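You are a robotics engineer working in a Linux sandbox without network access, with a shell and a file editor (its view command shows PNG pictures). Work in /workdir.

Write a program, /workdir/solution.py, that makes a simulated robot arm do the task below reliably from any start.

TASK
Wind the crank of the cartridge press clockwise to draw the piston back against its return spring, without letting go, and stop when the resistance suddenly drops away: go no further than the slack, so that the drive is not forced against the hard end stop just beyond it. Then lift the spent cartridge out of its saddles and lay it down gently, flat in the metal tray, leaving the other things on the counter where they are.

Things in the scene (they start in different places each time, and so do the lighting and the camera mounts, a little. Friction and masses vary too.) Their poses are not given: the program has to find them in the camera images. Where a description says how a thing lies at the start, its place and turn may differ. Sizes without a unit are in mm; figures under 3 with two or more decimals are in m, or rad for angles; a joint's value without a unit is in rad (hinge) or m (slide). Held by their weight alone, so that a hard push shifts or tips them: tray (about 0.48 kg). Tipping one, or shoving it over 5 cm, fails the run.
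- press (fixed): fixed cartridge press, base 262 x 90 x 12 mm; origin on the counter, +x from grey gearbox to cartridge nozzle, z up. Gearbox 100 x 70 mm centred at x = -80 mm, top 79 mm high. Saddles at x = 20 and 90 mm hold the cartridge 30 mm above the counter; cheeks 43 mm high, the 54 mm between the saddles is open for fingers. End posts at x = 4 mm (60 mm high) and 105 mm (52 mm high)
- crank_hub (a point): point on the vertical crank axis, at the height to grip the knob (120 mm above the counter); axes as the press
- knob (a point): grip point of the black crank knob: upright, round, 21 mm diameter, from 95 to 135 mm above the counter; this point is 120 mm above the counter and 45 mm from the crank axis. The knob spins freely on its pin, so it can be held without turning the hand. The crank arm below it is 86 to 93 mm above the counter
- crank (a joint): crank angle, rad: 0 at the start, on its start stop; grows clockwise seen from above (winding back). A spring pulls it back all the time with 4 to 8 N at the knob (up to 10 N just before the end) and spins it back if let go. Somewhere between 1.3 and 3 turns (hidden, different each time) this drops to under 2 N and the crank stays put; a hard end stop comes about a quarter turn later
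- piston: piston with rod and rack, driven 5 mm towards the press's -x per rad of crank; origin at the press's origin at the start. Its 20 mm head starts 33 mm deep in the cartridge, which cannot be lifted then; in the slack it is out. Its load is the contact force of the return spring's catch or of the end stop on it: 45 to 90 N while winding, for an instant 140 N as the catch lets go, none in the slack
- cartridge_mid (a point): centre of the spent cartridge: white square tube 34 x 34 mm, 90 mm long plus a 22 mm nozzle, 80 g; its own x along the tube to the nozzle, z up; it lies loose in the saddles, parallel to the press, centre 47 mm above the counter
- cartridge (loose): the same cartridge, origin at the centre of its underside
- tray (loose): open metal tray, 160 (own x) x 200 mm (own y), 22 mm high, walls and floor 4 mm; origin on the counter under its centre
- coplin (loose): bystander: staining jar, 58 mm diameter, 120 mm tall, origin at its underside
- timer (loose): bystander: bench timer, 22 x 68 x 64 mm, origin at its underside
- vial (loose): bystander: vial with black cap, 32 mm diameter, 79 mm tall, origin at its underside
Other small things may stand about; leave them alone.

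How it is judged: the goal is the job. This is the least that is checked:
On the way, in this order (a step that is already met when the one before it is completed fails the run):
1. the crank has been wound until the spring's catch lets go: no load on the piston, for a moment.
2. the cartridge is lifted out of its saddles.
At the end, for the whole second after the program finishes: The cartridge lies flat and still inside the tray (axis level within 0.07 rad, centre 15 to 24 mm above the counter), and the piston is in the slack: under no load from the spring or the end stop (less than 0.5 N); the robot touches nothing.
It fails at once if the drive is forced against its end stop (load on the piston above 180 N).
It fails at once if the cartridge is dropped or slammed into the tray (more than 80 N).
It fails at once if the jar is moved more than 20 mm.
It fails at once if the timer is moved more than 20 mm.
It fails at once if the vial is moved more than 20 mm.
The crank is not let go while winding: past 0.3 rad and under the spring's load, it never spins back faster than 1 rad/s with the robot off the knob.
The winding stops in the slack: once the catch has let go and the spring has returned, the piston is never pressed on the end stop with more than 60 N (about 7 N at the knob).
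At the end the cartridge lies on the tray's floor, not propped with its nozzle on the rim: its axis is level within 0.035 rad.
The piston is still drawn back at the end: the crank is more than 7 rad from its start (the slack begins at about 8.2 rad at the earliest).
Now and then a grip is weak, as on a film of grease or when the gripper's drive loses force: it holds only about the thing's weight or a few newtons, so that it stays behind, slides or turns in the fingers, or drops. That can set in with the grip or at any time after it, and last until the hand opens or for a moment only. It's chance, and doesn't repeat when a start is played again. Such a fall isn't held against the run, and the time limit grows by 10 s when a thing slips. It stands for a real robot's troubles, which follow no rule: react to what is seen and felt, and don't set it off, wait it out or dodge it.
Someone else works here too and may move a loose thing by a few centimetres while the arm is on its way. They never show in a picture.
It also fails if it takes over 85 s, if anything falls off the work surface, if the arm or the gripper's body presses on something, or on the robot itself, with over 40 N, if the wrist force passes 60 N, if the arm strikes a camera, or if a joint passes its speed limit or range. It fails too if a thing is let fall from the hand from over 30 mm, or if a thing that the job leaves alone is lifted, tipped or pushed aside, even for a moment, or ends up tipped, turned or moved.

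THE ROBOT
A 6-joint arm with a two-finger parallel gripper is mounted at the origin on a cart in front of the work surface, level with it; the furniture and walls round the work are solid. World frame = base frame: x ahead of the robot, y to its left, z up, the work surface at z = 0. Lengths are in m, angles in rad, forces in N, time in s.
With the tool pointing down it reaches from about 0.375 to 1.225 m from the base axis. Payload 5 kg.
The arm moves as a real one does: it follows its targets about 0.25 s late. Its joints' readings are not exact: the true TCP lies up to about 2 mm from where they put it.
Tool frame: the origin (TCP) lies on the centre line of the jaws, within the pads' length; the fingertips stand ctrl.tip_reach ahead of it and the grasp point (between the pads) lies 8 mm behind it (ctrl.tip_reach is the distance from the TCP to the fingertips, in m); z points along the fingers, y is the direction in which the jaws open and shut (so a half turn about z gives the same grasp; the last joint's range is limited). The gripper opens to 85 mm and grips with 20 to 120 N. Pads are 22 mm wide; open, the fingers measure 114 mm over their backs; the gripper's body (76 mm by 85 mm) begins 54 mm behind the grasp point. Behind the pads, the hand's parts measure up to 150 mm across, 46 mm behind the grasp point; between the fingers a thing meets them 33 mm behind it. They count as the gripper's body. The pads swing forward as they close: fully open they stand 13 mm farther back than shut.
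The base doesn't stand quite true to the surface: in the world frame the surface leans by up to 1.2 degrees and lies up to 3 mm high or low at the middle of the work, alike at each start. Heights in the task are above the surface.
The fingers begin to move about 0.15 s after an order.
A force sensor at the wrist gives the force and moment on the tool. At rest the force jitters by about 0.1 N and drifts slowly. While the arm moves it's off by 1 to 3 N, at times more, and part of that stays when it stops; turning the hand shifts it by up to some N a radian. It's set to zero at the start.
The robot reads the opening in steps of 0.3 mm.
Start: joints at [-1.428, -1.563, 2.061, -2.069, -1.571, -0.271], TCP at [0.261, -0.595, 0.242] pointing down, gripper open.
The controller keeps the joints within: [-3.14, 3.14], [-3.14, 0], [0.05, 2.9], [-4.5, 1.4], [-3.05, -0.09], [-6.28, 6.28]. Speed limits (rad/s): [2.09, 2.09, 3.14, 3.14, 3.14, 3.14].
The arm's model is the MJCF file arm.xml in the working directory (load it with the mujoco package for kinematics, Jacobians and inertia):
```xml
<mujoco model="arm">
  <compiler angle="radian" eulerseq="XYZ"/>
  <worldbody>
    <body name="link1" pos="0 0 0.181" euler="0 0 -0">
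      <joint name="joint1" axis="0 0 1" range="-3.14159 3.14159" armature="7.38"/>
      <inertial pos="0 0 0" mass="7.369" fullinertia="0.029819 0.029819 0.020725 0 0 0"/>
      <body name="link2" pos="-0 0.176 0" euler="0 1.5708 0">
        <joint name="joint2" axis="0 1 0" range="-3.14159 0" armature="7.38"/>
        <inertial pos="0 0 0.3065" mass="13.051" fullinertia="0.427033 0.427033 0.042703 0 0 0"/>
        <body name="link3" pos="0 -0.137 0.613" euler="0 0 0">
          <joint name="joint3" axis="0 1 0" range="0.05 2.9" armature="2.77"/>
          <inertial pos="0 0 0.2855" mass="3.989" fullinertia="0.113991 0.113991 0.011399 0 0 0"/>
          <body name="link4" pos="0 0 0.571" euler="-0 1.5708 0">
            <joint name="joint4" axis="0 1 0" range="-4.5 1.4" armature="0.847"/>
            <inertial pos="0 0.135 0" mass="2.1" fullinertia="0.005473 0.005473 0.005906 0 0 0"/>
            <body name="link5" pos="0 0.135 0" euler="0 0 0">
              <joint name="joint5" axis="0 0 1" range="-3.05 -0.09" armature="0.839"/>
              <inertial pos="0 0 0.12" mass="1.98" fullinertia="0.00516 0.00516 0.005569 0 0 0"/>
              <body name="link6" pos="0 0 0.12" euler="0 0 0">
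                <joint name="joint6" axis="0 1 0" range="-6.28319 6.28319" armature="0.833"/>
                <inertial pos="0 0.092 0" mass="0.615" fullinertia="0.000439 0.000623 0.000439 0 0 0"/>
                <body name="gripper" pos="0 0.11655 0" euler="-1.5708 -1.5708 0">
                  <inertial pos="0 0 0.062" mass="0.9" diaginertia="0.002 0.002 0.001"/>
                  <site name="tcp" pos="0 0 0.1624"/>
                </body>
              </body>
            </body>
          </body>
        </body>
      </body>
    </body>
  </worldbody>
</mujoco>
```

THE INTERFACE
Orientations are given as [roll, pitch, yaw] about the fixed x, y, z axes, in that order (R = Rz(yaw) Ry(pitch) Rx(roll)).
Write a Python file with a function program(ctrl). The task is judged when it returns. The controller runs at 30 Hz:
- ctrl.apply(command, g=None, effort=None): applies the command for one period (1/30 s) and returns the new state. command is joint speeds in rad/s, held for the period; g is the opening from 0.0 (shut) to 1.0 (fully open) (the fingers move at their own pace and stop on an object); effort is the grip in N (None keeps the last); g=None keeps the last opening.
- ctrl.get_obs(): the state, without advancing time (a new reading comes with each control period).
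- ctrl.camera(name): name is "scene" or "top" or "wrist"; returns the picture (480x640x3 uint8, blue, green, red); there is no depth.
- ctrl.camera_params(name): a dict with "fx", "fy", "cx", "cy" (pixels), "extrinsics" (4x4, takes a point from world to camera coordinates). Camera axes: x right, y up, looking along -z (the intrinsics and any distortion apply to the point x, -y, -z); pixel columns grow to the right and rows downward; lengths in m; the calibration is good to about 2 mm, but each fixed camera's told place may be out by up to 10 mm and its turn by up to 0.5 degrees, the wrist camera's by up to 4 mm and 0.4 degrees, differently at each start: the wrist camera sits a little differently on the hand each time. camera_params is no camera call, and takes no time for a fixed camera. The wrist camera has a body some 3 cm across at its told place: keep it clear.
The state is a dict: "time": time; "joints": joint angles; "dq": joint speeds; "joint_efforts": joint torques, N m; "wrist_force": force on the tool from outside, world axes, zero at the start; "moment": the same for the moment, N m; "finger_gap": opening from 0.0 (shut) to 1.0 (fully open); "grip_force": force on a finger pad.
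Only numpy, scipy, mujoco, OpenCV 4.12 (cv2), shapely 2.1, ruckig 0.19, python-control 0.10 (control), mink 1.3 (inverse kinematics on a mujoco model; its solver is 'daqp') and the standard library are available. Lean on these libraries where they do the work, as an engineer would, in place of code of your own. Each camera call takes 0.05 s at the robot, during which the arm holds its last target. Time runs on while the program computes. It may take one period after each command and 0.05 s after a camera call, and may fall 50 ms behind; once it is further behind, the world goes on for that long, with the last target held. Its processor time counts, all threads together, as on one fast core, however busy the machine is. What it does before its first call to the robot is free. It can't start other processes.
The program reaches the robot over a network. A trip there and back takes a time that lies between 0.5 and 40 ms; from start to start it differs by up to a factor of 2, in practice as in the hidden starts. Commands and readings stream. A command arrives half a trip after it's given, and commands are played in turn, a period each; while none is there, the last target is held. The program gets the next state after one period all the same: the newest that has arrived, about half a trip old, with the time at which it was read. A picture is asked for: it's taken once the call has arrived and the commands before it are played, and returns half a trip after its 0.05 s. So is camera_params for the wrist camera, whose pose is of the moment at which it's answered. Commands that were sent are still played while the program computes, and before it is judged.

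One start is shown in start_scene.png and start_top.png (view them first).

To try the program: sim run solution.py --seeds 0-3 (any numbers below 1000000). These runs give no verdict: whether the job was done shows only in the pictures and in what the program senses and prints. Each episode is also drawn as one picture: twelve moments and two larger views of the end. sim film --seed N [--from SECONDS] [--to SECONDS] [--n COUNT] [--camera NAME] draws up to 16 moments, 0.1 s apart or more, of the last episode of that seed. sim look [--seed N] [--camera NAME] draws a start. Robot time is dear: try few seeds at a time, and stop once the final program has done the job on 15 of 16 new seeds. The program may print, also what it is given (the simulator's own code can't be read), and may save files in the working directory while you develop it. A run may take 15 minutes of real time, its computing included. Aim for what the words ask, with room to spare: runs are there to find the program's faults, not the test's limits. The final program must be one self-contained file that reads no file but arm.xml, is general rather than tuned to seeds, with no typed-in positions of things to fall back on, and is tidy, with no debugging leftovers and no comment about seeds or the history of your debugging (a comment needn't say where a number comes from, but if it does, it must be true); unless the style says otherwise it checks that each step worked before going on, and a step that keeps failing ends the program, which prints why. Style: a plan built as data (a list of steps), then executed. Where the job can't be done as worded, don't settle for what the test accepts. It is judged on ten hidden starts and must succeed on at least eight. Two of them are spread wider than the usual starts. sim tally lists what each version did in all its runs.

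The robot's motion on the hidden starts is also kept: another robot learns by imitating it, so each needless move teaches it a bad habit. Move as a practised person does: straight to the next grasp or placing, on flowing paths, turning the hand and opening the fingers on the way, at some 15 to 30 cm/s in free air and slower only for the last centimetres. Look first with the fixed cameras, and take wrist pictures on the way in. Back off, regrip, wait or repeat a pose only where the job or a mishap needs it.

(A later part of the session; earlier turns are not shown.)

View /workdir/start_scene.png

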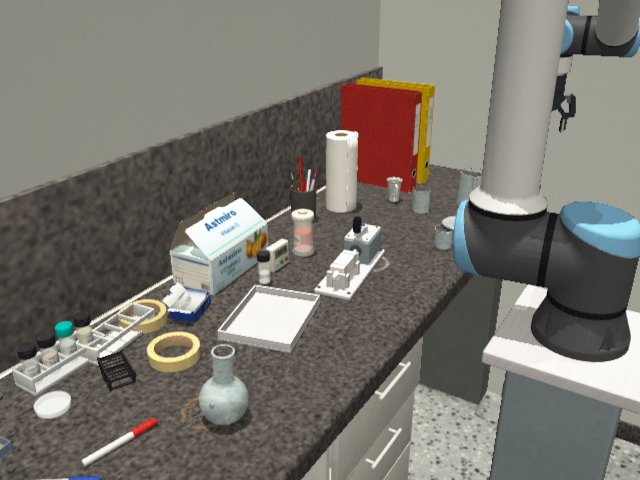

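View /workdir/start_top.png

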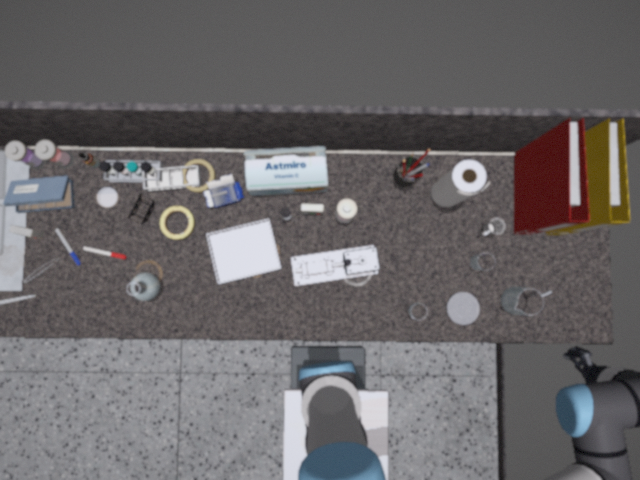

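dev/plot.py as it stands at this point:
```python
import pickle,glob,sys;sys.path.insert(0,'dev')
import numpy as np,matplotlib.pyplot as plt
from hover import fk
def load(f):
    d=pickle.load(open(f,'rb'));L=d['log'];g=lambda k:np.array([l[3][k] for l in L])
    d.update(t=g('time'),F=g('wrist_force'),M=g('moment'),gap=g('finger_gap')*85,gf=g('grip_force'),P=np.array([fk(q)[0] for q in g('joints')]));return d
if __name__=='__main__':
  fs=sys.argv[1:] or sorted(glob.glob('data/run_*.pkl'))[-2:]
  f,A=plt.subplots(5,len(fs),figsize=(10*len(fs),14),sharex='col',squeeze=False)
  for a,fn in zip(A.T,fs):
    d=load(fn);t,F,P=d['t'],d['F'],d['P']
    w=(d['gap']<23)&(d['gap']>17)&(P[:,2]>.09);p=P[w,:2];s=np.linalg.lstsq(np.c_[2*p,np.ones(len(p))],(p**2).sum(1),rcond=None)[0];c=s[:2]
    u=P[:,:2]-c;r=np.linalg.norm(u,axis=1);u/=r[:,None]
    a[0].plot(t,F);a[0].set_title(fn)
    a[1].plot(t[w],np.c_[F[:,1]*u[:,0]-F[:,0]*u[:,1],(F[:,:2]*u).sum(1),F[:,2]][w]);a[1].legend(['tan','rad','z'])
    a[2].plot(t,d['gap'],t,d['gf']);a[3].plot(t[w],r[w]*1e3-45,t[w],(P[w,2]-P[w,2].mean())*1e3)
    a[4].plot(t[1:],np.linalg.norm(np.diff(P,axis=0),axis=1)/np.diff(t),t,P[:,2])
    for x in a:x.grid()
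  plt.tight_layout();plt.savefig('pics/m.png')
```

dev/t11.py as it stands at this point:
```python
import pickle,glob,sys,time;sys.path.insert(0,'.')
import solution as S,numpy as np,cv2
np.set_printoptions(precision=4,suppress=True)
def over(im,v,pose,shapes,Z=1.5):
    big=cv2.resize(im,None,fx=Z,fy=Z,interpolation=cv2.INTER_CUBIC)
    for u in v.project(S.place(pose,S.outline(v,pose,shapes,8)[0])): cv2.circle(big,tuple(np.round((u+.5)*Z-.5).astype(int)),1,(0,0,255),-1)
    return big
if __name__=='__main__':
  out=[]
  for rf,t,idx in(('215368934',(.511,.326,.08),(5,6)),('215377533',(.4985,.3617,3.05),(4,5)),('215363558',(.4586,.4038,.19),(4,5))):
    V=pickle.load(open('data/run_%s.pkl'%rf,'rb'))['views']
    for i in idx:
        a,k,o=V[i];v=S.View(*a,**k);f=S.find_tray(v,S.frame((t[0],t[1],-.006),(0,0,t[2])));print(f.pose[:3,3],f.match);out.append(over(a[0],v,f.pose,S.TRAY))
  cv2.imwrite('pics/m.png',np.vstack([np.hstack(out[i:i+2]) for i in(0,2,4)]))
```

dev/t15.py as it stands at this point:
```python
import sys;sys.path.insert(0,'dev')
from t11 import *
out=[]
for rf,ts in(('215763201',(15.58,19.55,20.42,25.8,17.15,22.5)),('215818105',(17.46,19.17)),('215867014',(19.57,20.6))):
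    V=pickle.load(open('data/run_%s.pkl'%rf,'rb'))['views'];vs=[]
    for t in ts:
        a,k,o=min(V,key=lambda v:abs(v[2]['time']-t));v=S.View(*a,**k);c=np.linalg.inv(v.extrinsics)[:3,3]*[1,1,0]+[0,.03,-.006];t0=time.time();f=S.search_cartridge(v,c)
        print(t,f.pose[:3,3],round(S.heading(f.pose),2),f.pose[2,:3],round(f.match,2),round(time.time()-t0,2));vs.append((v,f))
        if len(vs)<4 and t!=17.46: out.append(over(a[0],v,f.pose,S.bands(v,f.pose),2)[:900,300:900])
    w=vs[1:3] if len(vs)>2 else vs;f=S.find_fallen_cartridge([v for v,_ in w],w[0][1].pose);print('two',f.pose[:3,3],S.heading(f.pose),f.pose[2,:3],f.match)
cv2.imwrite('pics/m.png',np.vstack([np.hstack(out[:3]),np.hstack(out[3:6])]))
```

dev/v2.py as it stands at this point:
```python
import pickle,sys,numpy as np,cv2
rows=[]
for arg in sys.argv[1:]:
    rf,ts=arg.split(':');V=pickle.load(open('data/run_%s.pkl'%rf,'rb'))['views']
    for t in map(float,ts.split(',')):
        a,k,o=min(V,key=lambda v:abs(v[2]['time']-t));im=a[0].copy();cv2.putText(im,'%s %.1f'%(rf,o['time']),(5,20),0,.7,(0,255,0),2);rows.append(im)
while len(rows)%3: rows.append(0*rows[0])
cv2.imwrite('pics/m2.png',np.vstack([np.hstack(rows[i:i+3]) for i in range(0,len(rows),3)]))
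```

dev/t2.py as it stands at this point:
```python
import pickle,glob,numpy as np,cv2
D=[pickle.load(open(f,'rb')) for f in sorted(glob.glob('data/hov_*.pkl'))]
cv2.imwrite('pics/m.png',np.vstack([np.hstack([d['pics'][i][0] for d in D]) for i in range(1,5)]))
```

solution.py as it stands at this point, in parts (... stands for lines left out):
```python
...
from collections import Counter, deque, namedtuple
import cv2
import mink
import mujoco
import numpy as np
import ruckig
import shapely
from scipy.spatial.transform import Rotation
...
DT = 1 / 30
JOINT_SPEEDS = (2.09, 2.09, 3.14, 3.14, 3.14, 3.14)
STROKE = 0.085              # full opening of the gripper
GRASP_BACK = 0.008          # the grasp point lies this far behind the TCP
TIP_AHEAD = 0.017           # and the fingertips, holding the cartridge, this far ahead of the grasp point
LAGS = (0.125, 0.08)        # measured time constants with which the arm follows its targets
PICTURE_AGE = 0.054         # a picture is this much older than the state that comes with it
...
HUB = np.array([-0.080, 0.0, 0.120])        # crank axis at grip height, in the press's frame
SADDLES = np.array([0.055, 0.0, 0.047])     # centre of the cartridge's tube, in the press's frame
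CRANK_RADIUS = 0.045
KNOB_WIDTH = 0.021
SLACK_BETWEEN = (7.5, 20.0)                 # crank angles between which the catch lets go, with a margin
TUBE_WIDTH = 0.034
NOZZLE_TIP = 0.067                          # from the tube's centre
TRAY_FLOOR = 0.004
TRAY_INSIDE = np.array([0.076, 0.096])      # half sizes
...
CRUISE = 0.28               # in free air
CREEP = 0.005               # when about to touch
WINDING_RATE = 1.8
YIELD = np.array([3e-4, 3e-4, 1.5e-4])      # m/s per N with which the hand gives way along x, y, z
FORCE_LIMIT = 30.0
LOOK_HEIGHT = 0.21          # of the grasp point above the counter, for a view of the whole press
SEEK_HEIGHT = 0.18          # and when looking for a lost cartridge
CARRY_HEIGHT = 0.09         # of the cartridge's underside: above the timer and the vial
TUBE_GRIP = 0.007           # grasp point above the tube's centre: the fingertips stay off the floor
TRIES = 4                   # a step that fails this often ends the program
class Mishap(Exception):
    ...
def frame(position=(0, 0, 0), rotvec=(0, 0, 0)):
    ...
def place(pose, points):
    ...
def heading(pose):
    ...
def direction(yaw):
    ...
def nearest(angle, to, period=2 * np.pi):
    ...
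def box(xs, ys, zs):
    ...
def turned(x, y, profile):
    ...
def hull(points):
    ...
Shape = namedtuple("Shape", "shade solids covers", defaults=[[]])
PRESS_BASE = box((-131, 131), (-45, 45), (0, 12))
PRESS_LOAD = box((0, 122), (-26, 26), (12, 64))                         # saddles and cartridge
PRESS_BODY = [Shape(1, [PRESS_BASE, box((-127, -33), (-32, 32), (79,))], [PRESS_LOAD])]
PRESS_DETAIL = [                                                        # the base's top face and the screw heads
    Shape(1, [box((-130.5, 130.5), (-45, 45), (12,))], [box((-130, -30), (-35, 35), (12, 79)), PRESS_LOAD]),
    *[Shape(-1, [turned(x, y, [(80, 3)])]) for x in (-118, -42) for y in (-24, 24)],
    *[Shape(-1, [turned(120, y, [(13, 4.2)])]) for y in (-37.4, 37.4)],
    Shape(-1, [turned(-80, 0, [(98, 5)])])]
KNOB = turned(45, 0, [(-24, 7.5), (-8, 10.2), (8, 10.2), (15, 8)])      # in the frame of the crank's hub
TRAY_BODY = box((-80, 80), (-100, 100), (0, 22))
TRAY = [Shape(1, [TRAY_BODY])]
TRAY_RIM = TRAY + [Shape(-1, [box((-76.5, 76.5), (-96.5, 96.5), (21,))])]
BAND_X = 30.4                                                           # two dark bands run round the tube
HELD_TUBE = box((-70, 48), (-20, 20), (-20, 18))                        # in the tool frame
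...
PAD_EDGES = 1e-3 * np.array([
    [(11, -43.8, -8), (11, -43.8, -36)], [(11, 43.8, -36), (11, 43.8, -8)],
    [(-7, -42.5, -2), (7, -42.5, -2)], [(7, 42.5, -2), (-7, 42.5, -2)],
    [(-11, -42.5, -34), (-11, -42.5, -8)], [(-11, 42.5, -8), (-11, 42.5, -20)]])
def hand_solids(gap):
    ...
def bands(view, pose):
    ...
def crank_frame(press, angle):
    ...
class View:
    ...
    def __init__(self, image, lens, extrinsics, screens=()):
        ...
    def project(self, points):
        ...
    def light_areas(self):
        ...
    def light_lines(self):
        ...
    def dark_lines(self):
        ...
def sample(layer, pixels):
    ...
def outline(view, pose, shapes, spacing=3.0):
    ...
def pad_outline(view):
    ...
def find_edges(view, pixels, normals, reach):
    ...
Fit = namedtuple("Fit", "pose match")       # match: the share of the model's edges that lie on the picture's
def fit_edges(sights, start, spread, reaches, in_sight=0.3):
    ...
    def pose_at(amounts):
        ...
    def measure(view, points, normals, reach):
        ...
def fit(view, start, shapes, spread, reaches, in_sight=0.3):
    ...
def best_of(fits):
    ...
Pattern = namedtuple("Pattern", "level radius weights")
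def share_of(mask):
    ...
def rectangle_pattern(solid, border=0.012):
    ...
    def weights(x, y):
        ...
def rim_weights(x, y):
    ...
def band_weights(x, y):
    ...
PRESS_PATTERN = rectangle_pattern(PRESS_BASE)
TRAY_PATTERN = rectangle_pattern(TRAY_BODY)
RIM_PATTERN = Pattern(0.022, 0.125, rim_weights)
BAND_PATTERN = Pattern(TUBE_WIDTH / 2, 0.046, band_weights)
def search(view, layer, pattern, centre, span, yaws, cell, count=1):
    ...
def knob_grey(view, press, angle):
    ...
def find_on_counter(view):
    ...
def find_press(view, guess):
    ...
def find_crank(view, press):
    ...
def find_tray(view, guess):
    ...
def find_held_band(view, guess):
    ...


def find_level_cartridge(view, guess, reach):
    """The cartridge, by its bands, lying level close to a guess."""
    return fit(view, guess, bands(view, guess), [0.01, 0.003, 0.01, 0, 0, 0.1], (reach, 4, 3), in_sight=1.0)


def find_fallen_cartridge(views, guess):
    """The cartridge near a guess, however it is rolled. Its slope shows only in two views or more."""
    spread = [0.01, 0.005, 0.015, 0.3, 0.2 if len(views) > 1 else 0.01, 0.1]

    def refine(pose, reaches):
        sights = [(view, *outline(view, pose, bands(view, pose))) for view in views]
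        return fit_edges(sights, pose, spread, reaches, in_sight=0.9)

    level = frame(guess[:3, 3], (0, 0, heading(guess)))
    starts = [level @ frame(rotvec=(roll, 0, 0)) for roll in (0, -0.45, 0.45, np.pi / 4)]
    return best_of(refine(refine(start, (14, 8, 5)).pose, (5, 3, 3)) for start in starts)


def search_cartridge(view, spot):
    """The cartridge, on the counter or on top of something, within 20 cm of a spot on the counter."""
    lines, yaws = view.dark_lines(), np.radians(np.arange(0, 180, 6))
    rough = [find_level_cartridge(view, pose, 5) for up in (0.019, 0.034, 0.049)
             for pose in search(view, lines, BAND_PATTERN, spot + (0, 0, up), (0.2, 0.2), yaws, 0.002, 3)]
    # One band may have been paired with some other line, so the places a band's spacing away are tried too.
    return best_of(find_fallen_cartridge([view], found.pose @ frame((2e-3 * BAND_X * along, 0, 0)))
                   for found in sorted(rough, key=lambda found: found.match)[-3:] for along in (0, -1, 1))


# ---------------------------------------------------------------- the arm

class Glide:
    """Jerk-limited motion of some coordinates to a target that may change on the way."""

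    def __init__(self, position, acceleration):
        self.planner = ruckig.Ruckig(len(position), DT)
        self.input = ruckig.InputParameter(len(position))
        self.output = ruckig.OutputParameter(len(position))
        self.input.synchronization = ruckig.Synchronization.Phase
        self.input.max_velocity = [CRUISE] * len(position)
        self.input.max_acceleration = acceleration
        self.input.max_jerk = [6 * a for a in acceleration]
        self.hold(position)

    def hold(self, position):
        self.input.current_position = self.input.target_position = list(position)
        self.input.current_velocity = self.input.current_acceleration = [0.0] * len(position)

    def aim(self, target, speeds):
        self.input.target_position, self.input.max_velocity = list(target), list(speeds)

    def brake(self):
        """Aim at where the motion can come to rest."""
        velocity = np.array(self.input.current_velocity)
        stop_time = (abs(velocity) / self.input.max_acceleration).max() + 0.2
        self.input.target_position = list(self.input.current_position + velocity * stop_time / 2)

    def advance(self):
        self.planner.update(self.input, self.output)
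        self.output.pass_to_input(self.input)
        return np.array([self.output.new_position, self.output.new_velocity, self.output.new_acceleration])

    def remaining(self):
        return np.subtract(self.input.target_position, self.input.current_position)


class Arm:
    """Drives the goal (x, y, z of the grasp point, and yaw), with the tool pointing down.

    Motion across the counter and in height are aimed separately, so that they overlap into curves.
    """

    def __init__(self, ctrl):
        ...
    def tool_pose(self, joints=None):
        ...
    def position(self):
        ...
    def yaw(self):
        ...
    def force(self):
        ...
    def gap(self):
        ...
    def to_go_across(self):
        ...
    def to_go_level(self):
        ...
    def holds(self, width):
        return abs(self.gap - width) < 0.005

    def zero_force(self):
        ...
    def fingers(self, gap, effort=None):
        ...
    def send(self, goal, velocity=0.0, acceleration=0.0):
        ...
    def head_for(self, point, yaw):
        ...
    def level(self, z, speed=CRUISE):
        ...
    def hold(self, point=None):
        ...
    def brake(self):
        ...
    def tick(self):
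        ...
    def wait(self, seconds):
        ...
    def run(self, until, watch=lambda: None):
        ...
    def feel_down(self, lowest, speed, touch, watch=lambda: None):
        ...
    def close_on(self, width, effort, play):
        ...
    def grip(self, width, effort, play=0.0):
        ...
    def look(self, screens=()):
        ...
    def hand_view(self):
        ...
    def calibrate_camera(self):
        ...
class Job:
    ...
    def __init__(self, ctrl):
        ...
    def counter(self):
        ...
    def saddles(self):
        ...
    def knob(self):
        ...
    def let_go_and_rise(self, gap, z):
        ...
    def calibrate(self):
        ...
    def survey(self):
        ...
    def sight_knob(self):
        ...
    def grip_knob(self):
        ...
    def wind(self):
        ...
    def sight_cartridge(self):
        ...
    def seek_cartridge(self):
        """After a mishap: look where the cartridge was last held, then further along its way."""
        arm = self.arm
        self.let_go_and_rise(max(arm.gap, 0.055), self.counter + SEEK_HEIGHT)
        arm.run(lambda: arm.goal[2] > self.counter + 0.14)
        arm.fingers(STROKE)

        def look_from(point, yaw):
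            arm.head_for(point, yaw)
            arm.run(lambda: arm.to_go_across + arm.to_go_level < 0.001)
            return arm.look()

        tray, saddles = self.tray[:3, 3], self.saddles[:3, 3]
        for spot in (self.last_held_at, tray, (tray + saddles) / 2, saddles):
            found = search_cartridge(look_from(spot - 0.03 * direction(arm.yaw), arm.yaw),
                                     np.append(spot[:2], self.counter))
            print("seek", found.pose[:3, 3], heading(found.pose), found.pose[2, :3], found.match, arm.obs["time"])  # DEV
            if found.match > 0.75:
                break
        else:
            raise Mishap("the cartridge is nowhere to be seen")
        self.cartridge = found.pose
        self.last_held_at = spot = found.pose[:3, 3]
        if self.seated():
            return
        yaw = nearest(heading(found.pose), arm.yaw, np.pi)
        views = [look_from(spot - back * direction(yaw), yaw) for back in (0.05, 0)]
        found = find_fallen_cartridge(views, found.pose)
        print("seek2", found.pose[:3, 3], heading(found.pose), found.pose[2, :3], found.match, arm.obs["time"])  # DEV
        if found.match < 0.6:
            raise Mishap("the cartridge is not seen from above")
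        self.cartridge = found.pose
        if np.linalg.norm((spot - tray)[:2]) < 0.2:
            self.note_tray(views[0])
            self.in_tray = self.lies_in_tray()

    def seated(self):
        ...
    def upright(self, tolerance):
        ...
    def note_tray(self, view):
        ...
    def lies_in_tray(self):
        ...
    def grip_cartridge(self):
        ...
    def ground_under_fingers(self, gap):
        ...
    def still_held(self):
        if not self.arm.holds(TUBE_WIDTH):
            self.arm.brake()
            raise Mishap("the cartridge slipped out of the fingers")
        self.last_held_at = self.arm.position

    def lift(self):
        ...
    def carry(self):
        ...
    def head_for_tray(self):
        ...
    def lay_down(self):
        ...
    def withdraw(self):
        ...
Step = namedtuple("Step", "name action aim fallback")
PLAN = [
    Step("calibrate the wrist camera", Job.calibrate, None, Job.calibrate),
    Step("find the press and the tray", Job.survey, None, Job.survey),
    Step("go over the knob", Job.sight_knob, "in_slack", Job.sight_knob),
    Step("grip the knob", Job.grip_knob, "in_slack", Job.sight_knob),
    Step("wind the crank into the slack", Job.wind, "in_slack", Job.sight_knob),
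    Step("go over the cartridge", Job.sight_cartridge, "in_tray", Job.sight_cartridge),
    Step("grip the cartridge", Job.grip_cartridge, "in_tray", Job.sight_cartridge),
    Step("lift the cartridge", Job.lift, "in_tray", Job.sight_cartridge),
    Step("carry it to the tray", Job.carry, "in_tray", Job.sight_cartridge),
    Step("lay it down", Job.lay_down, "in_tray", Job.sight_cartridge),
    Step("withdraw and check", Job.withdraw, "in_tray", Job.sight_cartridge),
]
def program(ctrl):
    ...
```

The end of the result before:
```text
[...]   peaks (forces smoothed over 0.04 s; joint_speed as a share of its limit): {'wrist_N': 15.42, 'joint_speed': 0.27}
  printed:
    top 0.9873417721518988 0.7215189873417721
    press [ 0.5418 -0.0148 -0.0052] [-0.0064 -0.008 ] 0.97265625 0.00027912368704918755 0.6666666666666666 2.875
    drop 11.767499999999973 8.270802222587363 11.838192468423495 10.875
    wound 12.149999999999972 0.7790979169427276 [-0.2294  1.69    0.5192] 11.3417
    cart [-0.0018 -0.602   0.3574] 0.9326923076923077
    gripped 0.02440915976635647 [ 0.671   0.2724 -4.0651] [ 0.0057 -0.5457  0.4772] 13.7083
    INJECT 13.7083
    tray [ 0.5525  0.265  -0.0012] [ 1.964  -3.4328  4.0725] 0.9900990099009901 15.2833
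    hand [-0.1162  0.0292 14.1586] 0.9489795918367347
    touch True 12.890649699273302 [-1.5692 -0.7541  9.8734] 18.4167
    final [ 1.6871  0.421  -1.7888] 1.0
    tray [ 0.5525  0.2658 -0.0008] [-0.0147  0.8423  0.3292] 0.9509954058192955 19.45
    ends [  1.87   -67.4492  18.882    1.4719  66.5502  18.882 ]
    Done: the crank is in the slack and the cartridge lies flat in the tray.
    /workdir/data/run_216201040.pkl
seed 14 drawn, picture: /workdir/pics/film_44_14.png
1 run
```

```bash
cd /workdir; python dev/v2.py 216164112:19.1,22.7,23.6 216098045:17.4,28.0,31.4 216097816:15.4,21.7,26.4; python - <<'E'
import sys;sys.path.insert(0,'dev')
from plot import *
f,A=plt.subplots(3,2,figsize=(16,9),sharex='col')
for a,(fn,t0,t1) in zip(A.T,(('216098045',23,29),('216097816',22,31.5))):
    d=load('data/run_%s.pkl'%fn);w=(d['t']>t0)&(d['t']<t1);t=d['t'][w]
    a[0].plot(t,d['F'][w]);a[1].plot(t,d['gap'][w],t,d['gf'][w],t,[l[1]*85 for l,k in zip(d['log'],w) if k]);a[2].plot(t,d['P'][w,2])
plt.savefig('pics/m.png')
E
```

View /workdir/pics/m2.png

View /workdir/pics/m.png

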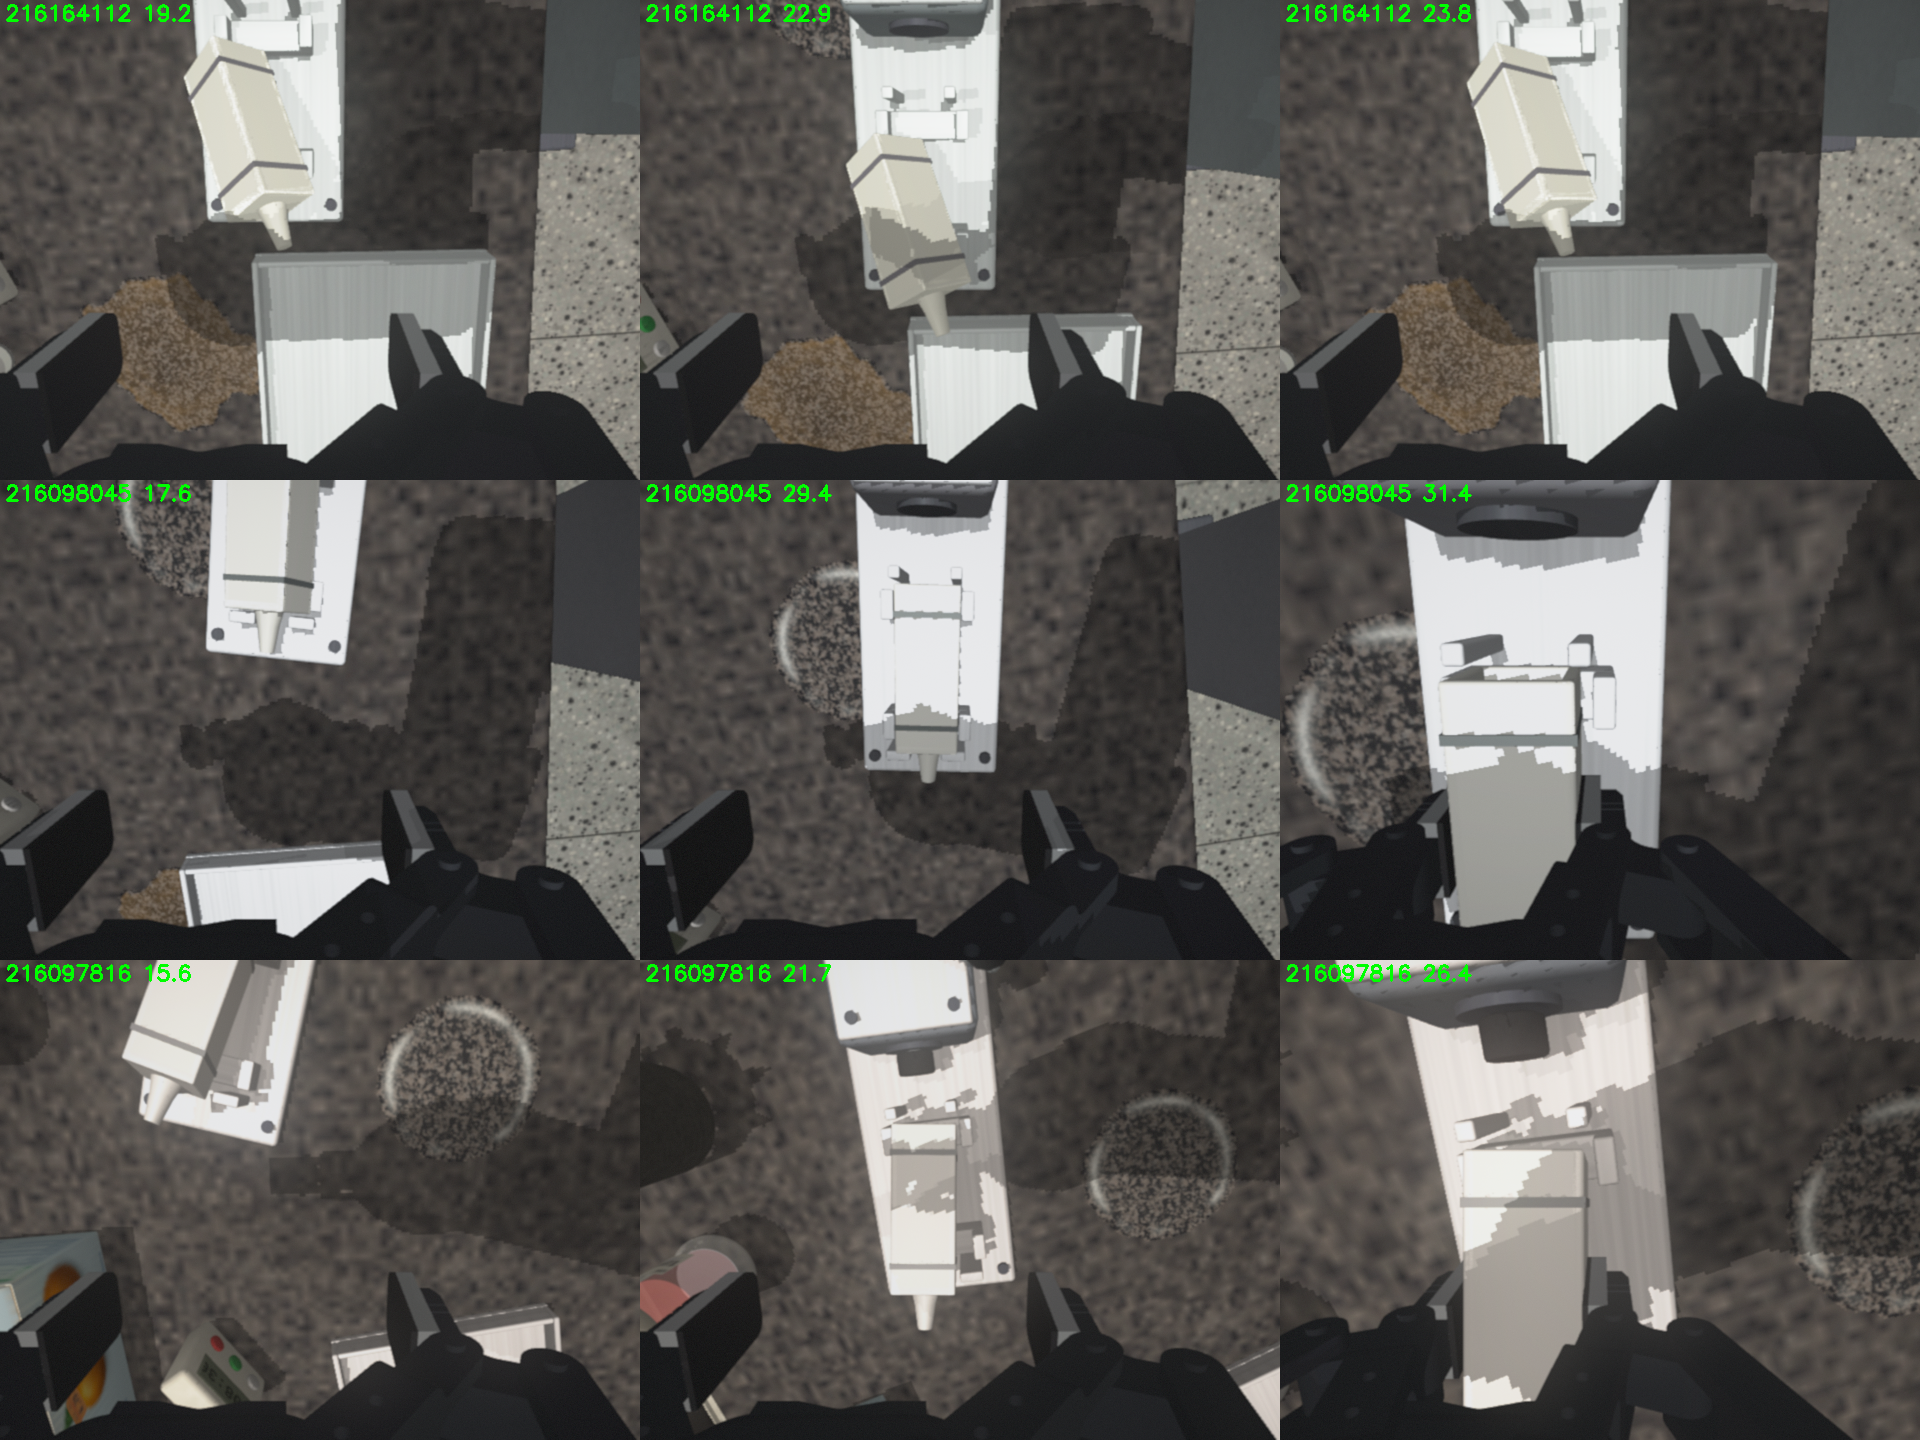

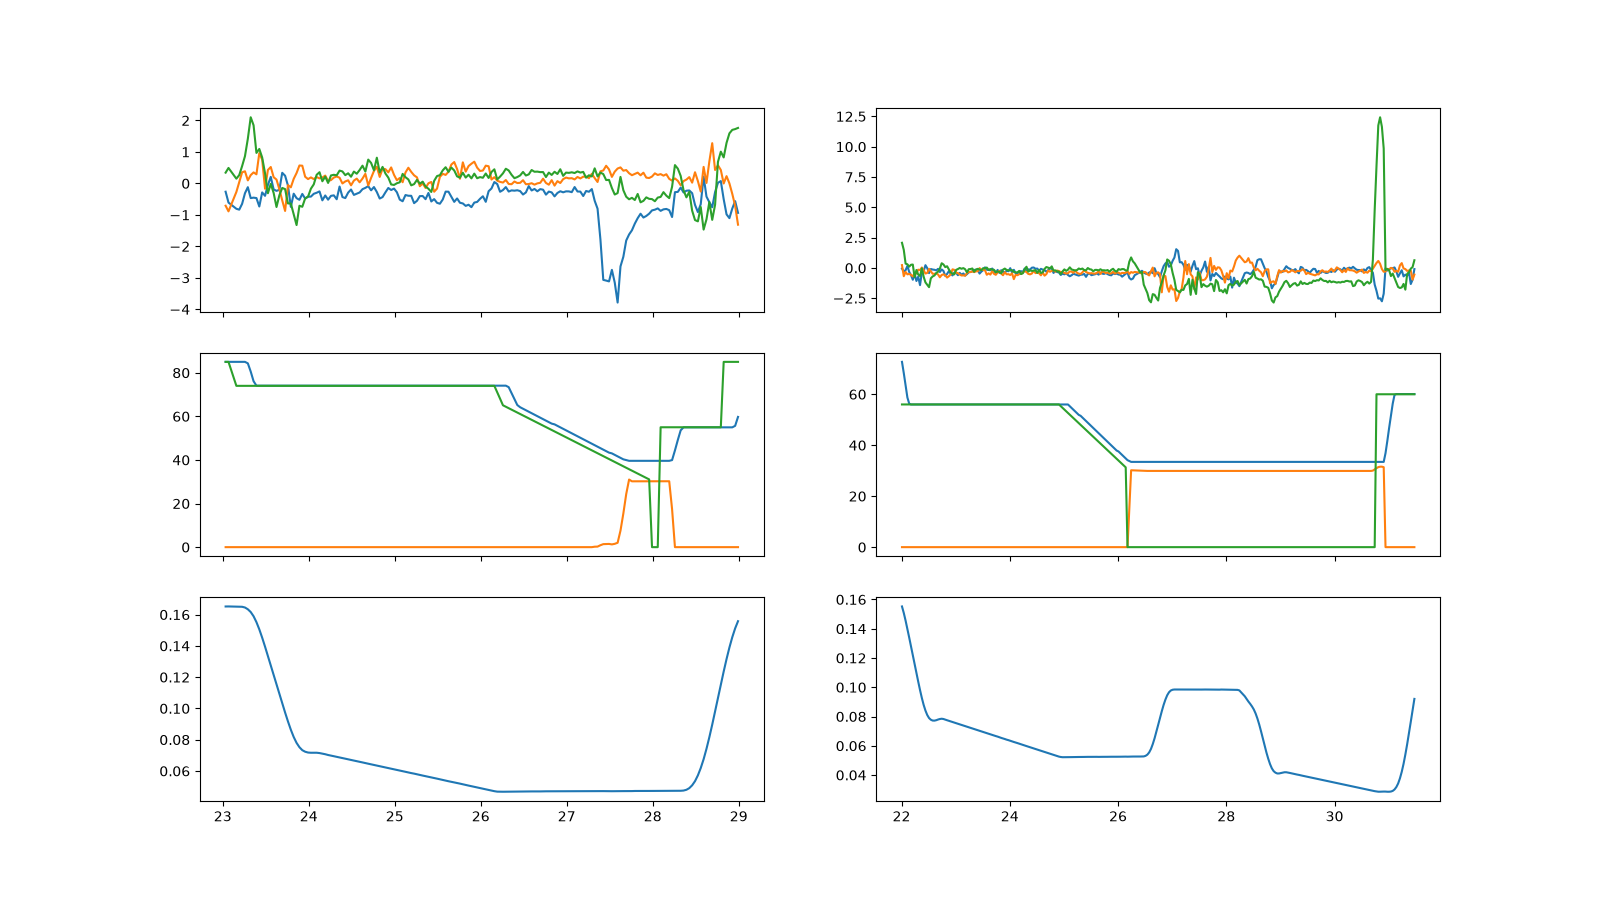

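```bash
cd /workdir; python - <<'E'
s=open('solution.py').read()
def rep(a,b):
    global s
    assert s.count(a)>=1,a
    s=s.replace(a,b)
def between(a,b,new):
    global s
    i=s.index(a);j=s.index(b,i);s=s[:i]+new+s[j:]
between("def find_fallen_cartridge","# ---------------------------------------------------------------- the arm",'''def find_fallen_cartridge(views, guess):
    """The cartridge close to a guess, however it lies. Its slope shows truly only in two views or more."""
    found = Fit(guess, 0.0)
    for reaches in ((9, 6, 4), (5, 3, 3)):
        sights = [(view, *outline(view, found.pose, bands(view, found.pose))) for view in views]
        found = fit_edges(sights, found.pose, [0.01, 0.005, 0.015, 0.3, 0.2, 0.1], reaches, in_sight=0.9)
    return found


def sample_poses(views, blurred, guess):
    """Cross-entropy search round a guess for the pose that puts both bands on dark lines.

    blurred: for each view, its dark lines from most to least blurred.
    """
    faces = [frame(rotvec=(k * np.pi / 2, 0, 0)) for k in range(4)]
    along_band = box((-BAND_X, BAND_X), (-15, -7, 0, 7, 15), (17.5,))
    points = np.array([place(face, along_band) for face in faces])
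    normals = np.array([face[:3, 2] for face in faces])
    random = np.random.default_rng(0)
    mean = np.array([*guess[:3, 3], 0, 0, heading(guess)])
    spread = np.diag([0.012, 0.012, 0.015, 0.45, 0.25, 0.2]) ** 2
    for layers in zip(*blurred):
        tries = random.multivariate_normal(mean, spread, 600)
        turns = Rotation.from_euler("xyz", tries[:, 3:]).as_matrix()
        where = (points.reshape(-1, 3) @ turns.transpose(0, 2, 1)) + tries[:, None, :3]
        score = 0
        for view, layer in zip(views, layers):
            to_camera = np.linalg.inv(view.extrinsics)[:3, 3] - tries[:, :3]
            facing = np.maximum(np.einsum("nij,fj,ni->nf", turns, normals, to_camera), 0)
            dark = sample(layer, view.project(where)).reshape(-1, 4, 2, 5).mean(3)
            score += ((dark * facing[..., None]).sum(1) / (facing.sum(1, keepdims=True) + 1e-6) ** 0.7).min(1)
        elite = tries[np.argsort(score)[-50:]]
        mean, spread = elite.mean(0), 1.3 * np.cov(elite.T)
    return frame(mean[:3], Rotation.from_euler("xyz", mean[3:]).as_rotvec())


def blurred_lines(view):
    lines = view.dark_lines().astype(np.float32)
    return [cv2.GaussianBlur(lines, (0, 0), sigma) for sigma in (8, 6, 5, 4, 3, 2, 2, 1.5)]


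def search_cartridge(view, spot):
    """The cartridge, on the counter or on top of something, within 20 cm of a spot on the counter."""
    blurred, yaws = blurred_lines(view), np.radians(np.arange(0, 180, 8))
    rough = [pose for up in (0.019, 0.05)
             for pose in search(view, blurred[-2], BAND_PATTERN, spot + (0, 0, up), (0.2, 0.2), yaws, 0.002, 4)]
    best = best_of(find_fallen_cartridge([view], pose) for pose in rough)
    # It may lie aslant, and one band may have been paired with some other line instead of its fellow.
    for pose in (pose @ frame((2e-3 * BAND_X * along, 0, 0)) for along in (0, -1, 1) for pose in rough):
        if best.match > 0.88:
            break
        best = best_of([best, find_fallen_cartridge([view], sample_poses([view], [blurred], pose))])
    return best


def pinpoint_cartridge(views, guess):
    sampled = sample_poses(views, [blurred_lines(view) for view in views], guess)
    return best_of(find_fallen_cartridge(views, pose) for pose in (guess, sampled))


''')
rep("found = find_fallen_cartridge(views, found.pose)\n        print","found = pinpoint_cartridge(views, found.pose)\n        print")
rep("        return abs(self.gap - width) < 0.005",'        """Whether the opening fits a thing of this width, held by its faces or its corners."""\n        return width - 0.005 < self.gap < 1.5 * width')
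rep("        self.last_held_at = self.arm.position\n","        if self.arm.obs[\"grip_force\"] > 3:\n            self.last_held_at = self.arm.position\n")
rep('''        for spot in (self.last_held_at, tray, (tray + saddles) / 2, saddles):
            found = search_cartridge(look_from(spot - 0.03 * direction(arm.yaw), arm.yaw),''','''        spots = self.last_held_at, saddles, (tray + saddles) / 2, tray
        for spot in sorted(spots, key=lambda spot: np.linalg.norm(spot - self.last_held_at)):
            found = search_cartridge(look_from(spot - 0.015 * direction(arm.yaw), arm.yaw),''')
open('solution.py','w').write(s)
E
cat > dev/t15.py <<'E'
import sys;sys.path.insert(0,'dev')
from t11 import *
out=[]
for rf,ts in(('216164112',(19.1,22.7,23.6,20.5,21.6)),('215763201',(15.58,19.55,20.42,25.8,17.15,22.5)),('215818105',(17.46,19.17)),('215867014',(19.57,20.6)),('216097816',(20,21.7,15.5,17.2,18.5)),('216098045',(21.7,23.1,29.3,17.5,19.1,20.4))):
    V=pickle.load(open('data/run_%s.pkl'%rf,'rb'))['views'];vs=[];print(rf)
    for t in ts:
        a,k,o=min(V,key=lambda v:abs(v[2]['time']-t));v=S.View(*a,**k);c=np.linalg.inv(v.extrinsics)[:3,3]*[1,1,0]+[0,.03,-.006];t0=time.time();f=S.search_cartridge(v,c)
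        print(t,f.pose[:3,3],round(S.heading(f.pose),2),f.pose[2,:3],round(f.match,2),round(time.time()-t0,2));vs.append((v,f))
        if len(vs)<4: out.append(over(a[0],v,f.pose,S.bands(v,f.pose),2)[:900,300:900])
    w=vs[:2];f=S.pinpoint_cartridge([v for v,_ in w],w[0][1].pose);print('two',f.pose[:3,3],S.heading(f.pose),f.pose[2,:3],f.match)
cv2.imwrite('pics/m.png',np.hstack(out[:3]))
E
python dev/t15.py
```

View /workdir/pics/m.png

```text
216164112
19.1 [0.4859 0.0881 0.048 ] 1.86 [0.4531 0.5464 0.7044] 0.96 0.17
22.7 [0.4861 0.0887 0.0488] 1.86 [ 0.4589 -0.7008  0.5462] 0.97 0.11
23.6 [0.4858 0.0883 0.0483] 1.86 [0.4547 0.5461 0.7036] 0.97 0.16
20.5 [0.45   0.2384 0.062 ] 3.08 [-0.2036  0.0127  0.979 ] 0.47 0.6
21.6 [ 0.4919  0.0896 -0.0729] 2.41 [-0.2646  0.1945  0.9445] 0.53 0.65
two [0.4856 0.0884 0.0503] 1.866213022553214 [0.4666 0.5402 0.7003] 0.9715302491103203
215763201
15.58 [ 0.6672 -0.1083  0.0463] 1.33 [0.0057 0.4067 0.9135] 0.98 0.09
19.55 [ 0.667  -0.1076  0.0462] 1.33 [0.007  0.4002 0.9164] 0.95 0.09
20.42 [ 0.6669 -0.1082  0.0483] 1.33 [-0.0129  0.3969  0.9178] 0.93 0.09
25.8 [ 0.6669 -0.1083  0.0485] 1.33 [-0.0139  0.3969  0.9177] 0.9 0.1
17.15 [0.4274 0.1412 0.0539] 0.16 [-0.0331  0.0406  0.9986] 0.52 0.66
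22.5 [0.4674 0.2266 0.0315] 0.11 [-0.1088  0.5494  0.8285] 0.54 0.63
two [ 0.6669 -0.1081  0.0473] 1.3268545695704628 [0.0005 0.4    0.9165] 0.9543726235741445
215818105
17.46 [0.426  0.1423 0.01  ] 0.62 [-0.1157 -0.0021  0.9933] 0.9 0.11
19.17 [0.4307 0.1441 0.0085] 0.62 [ 0.1448 -0.0631  0.9874] 0.89 0.51
two [0.4278 0.1433 0.0124] 0.622078853481534 [-0.0036  0.0029  1.    ] 0.8630952380952381
215867014
19.57 [0.4409 0.208  0.0183] 1.27 [-0.0817 -0.0399  0.9959] 0.97 0.09
20.6 [0.4429 0.2104 0.0124] 1.28 [-0.0279 -0.0284  0.9992] 0.95 0.09
two [0.4405 0.2049 0.0296] 1.2811957557699718 [-0.2343 -0.0073  0.9721] 0.9832402234636871
216097816
20 [ 0.6709 -0.1031  0.051 ] 1.19 [0.2316 0.0033 0.9728] 0.97 0.09
21.7 [ 0.6728 -0.1055  0.0534] 1.19 [ 0.1421 -0.0082  0.9898] 0.9 0.09
15.5 [ 0.5935 -0.0653  0.0218] 2.9 [ 0.0338 -0.0913  0.9952] 0.65 0.69
17.2 [0.4283 0.144  0.0547] 0.16 [-0.0146  0.0335  0.9993] 0.49 0.66
18.5 [0.5662 0.132  0.0518] 1.7 [ 0.0578 -0.0674  0.996 ] 0.46 0.62
two [ 0.6712 -0.1025  0.0528] 1.1953247153582212 [ 0.2982 -0.0003  0.9545] 0.9693877551020408
216098045
21.7 [ 0.4747 -0.0391  0.0462] 1.39 [0.0128 0.3995 0.9167] 0.99 0.09
23.1 [ 0.4751 -0.0389  0.0462] 1.39 [0.0129 0.4018 0.9156] 0.99 0.09
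29.3 [ 0.4703 -0.0399  0.0432] 1.35 [-0.0498 -0.028   0.9984] 0.96 0.09
17.5 [0.4952 0.0142 0.0046] 1.41 [-0.0766  0.0653  0.9949] 0.62 0.63
19.1 [ 0.4462  0.3349 -0.0105] -0.03 [-0.1758  0.7892  0.5884] 0.5 0.64
20.4 [ 0.6052  0.2494 -0.0227] -0.48 [-0.8337 -0.2321  0.5011] 0.39 0.65
two [ 0.4748 -0.0392  0.0467] 1.3863575483622492 [0.0066 0.4022 0.9155] 0.9919678714859438
```

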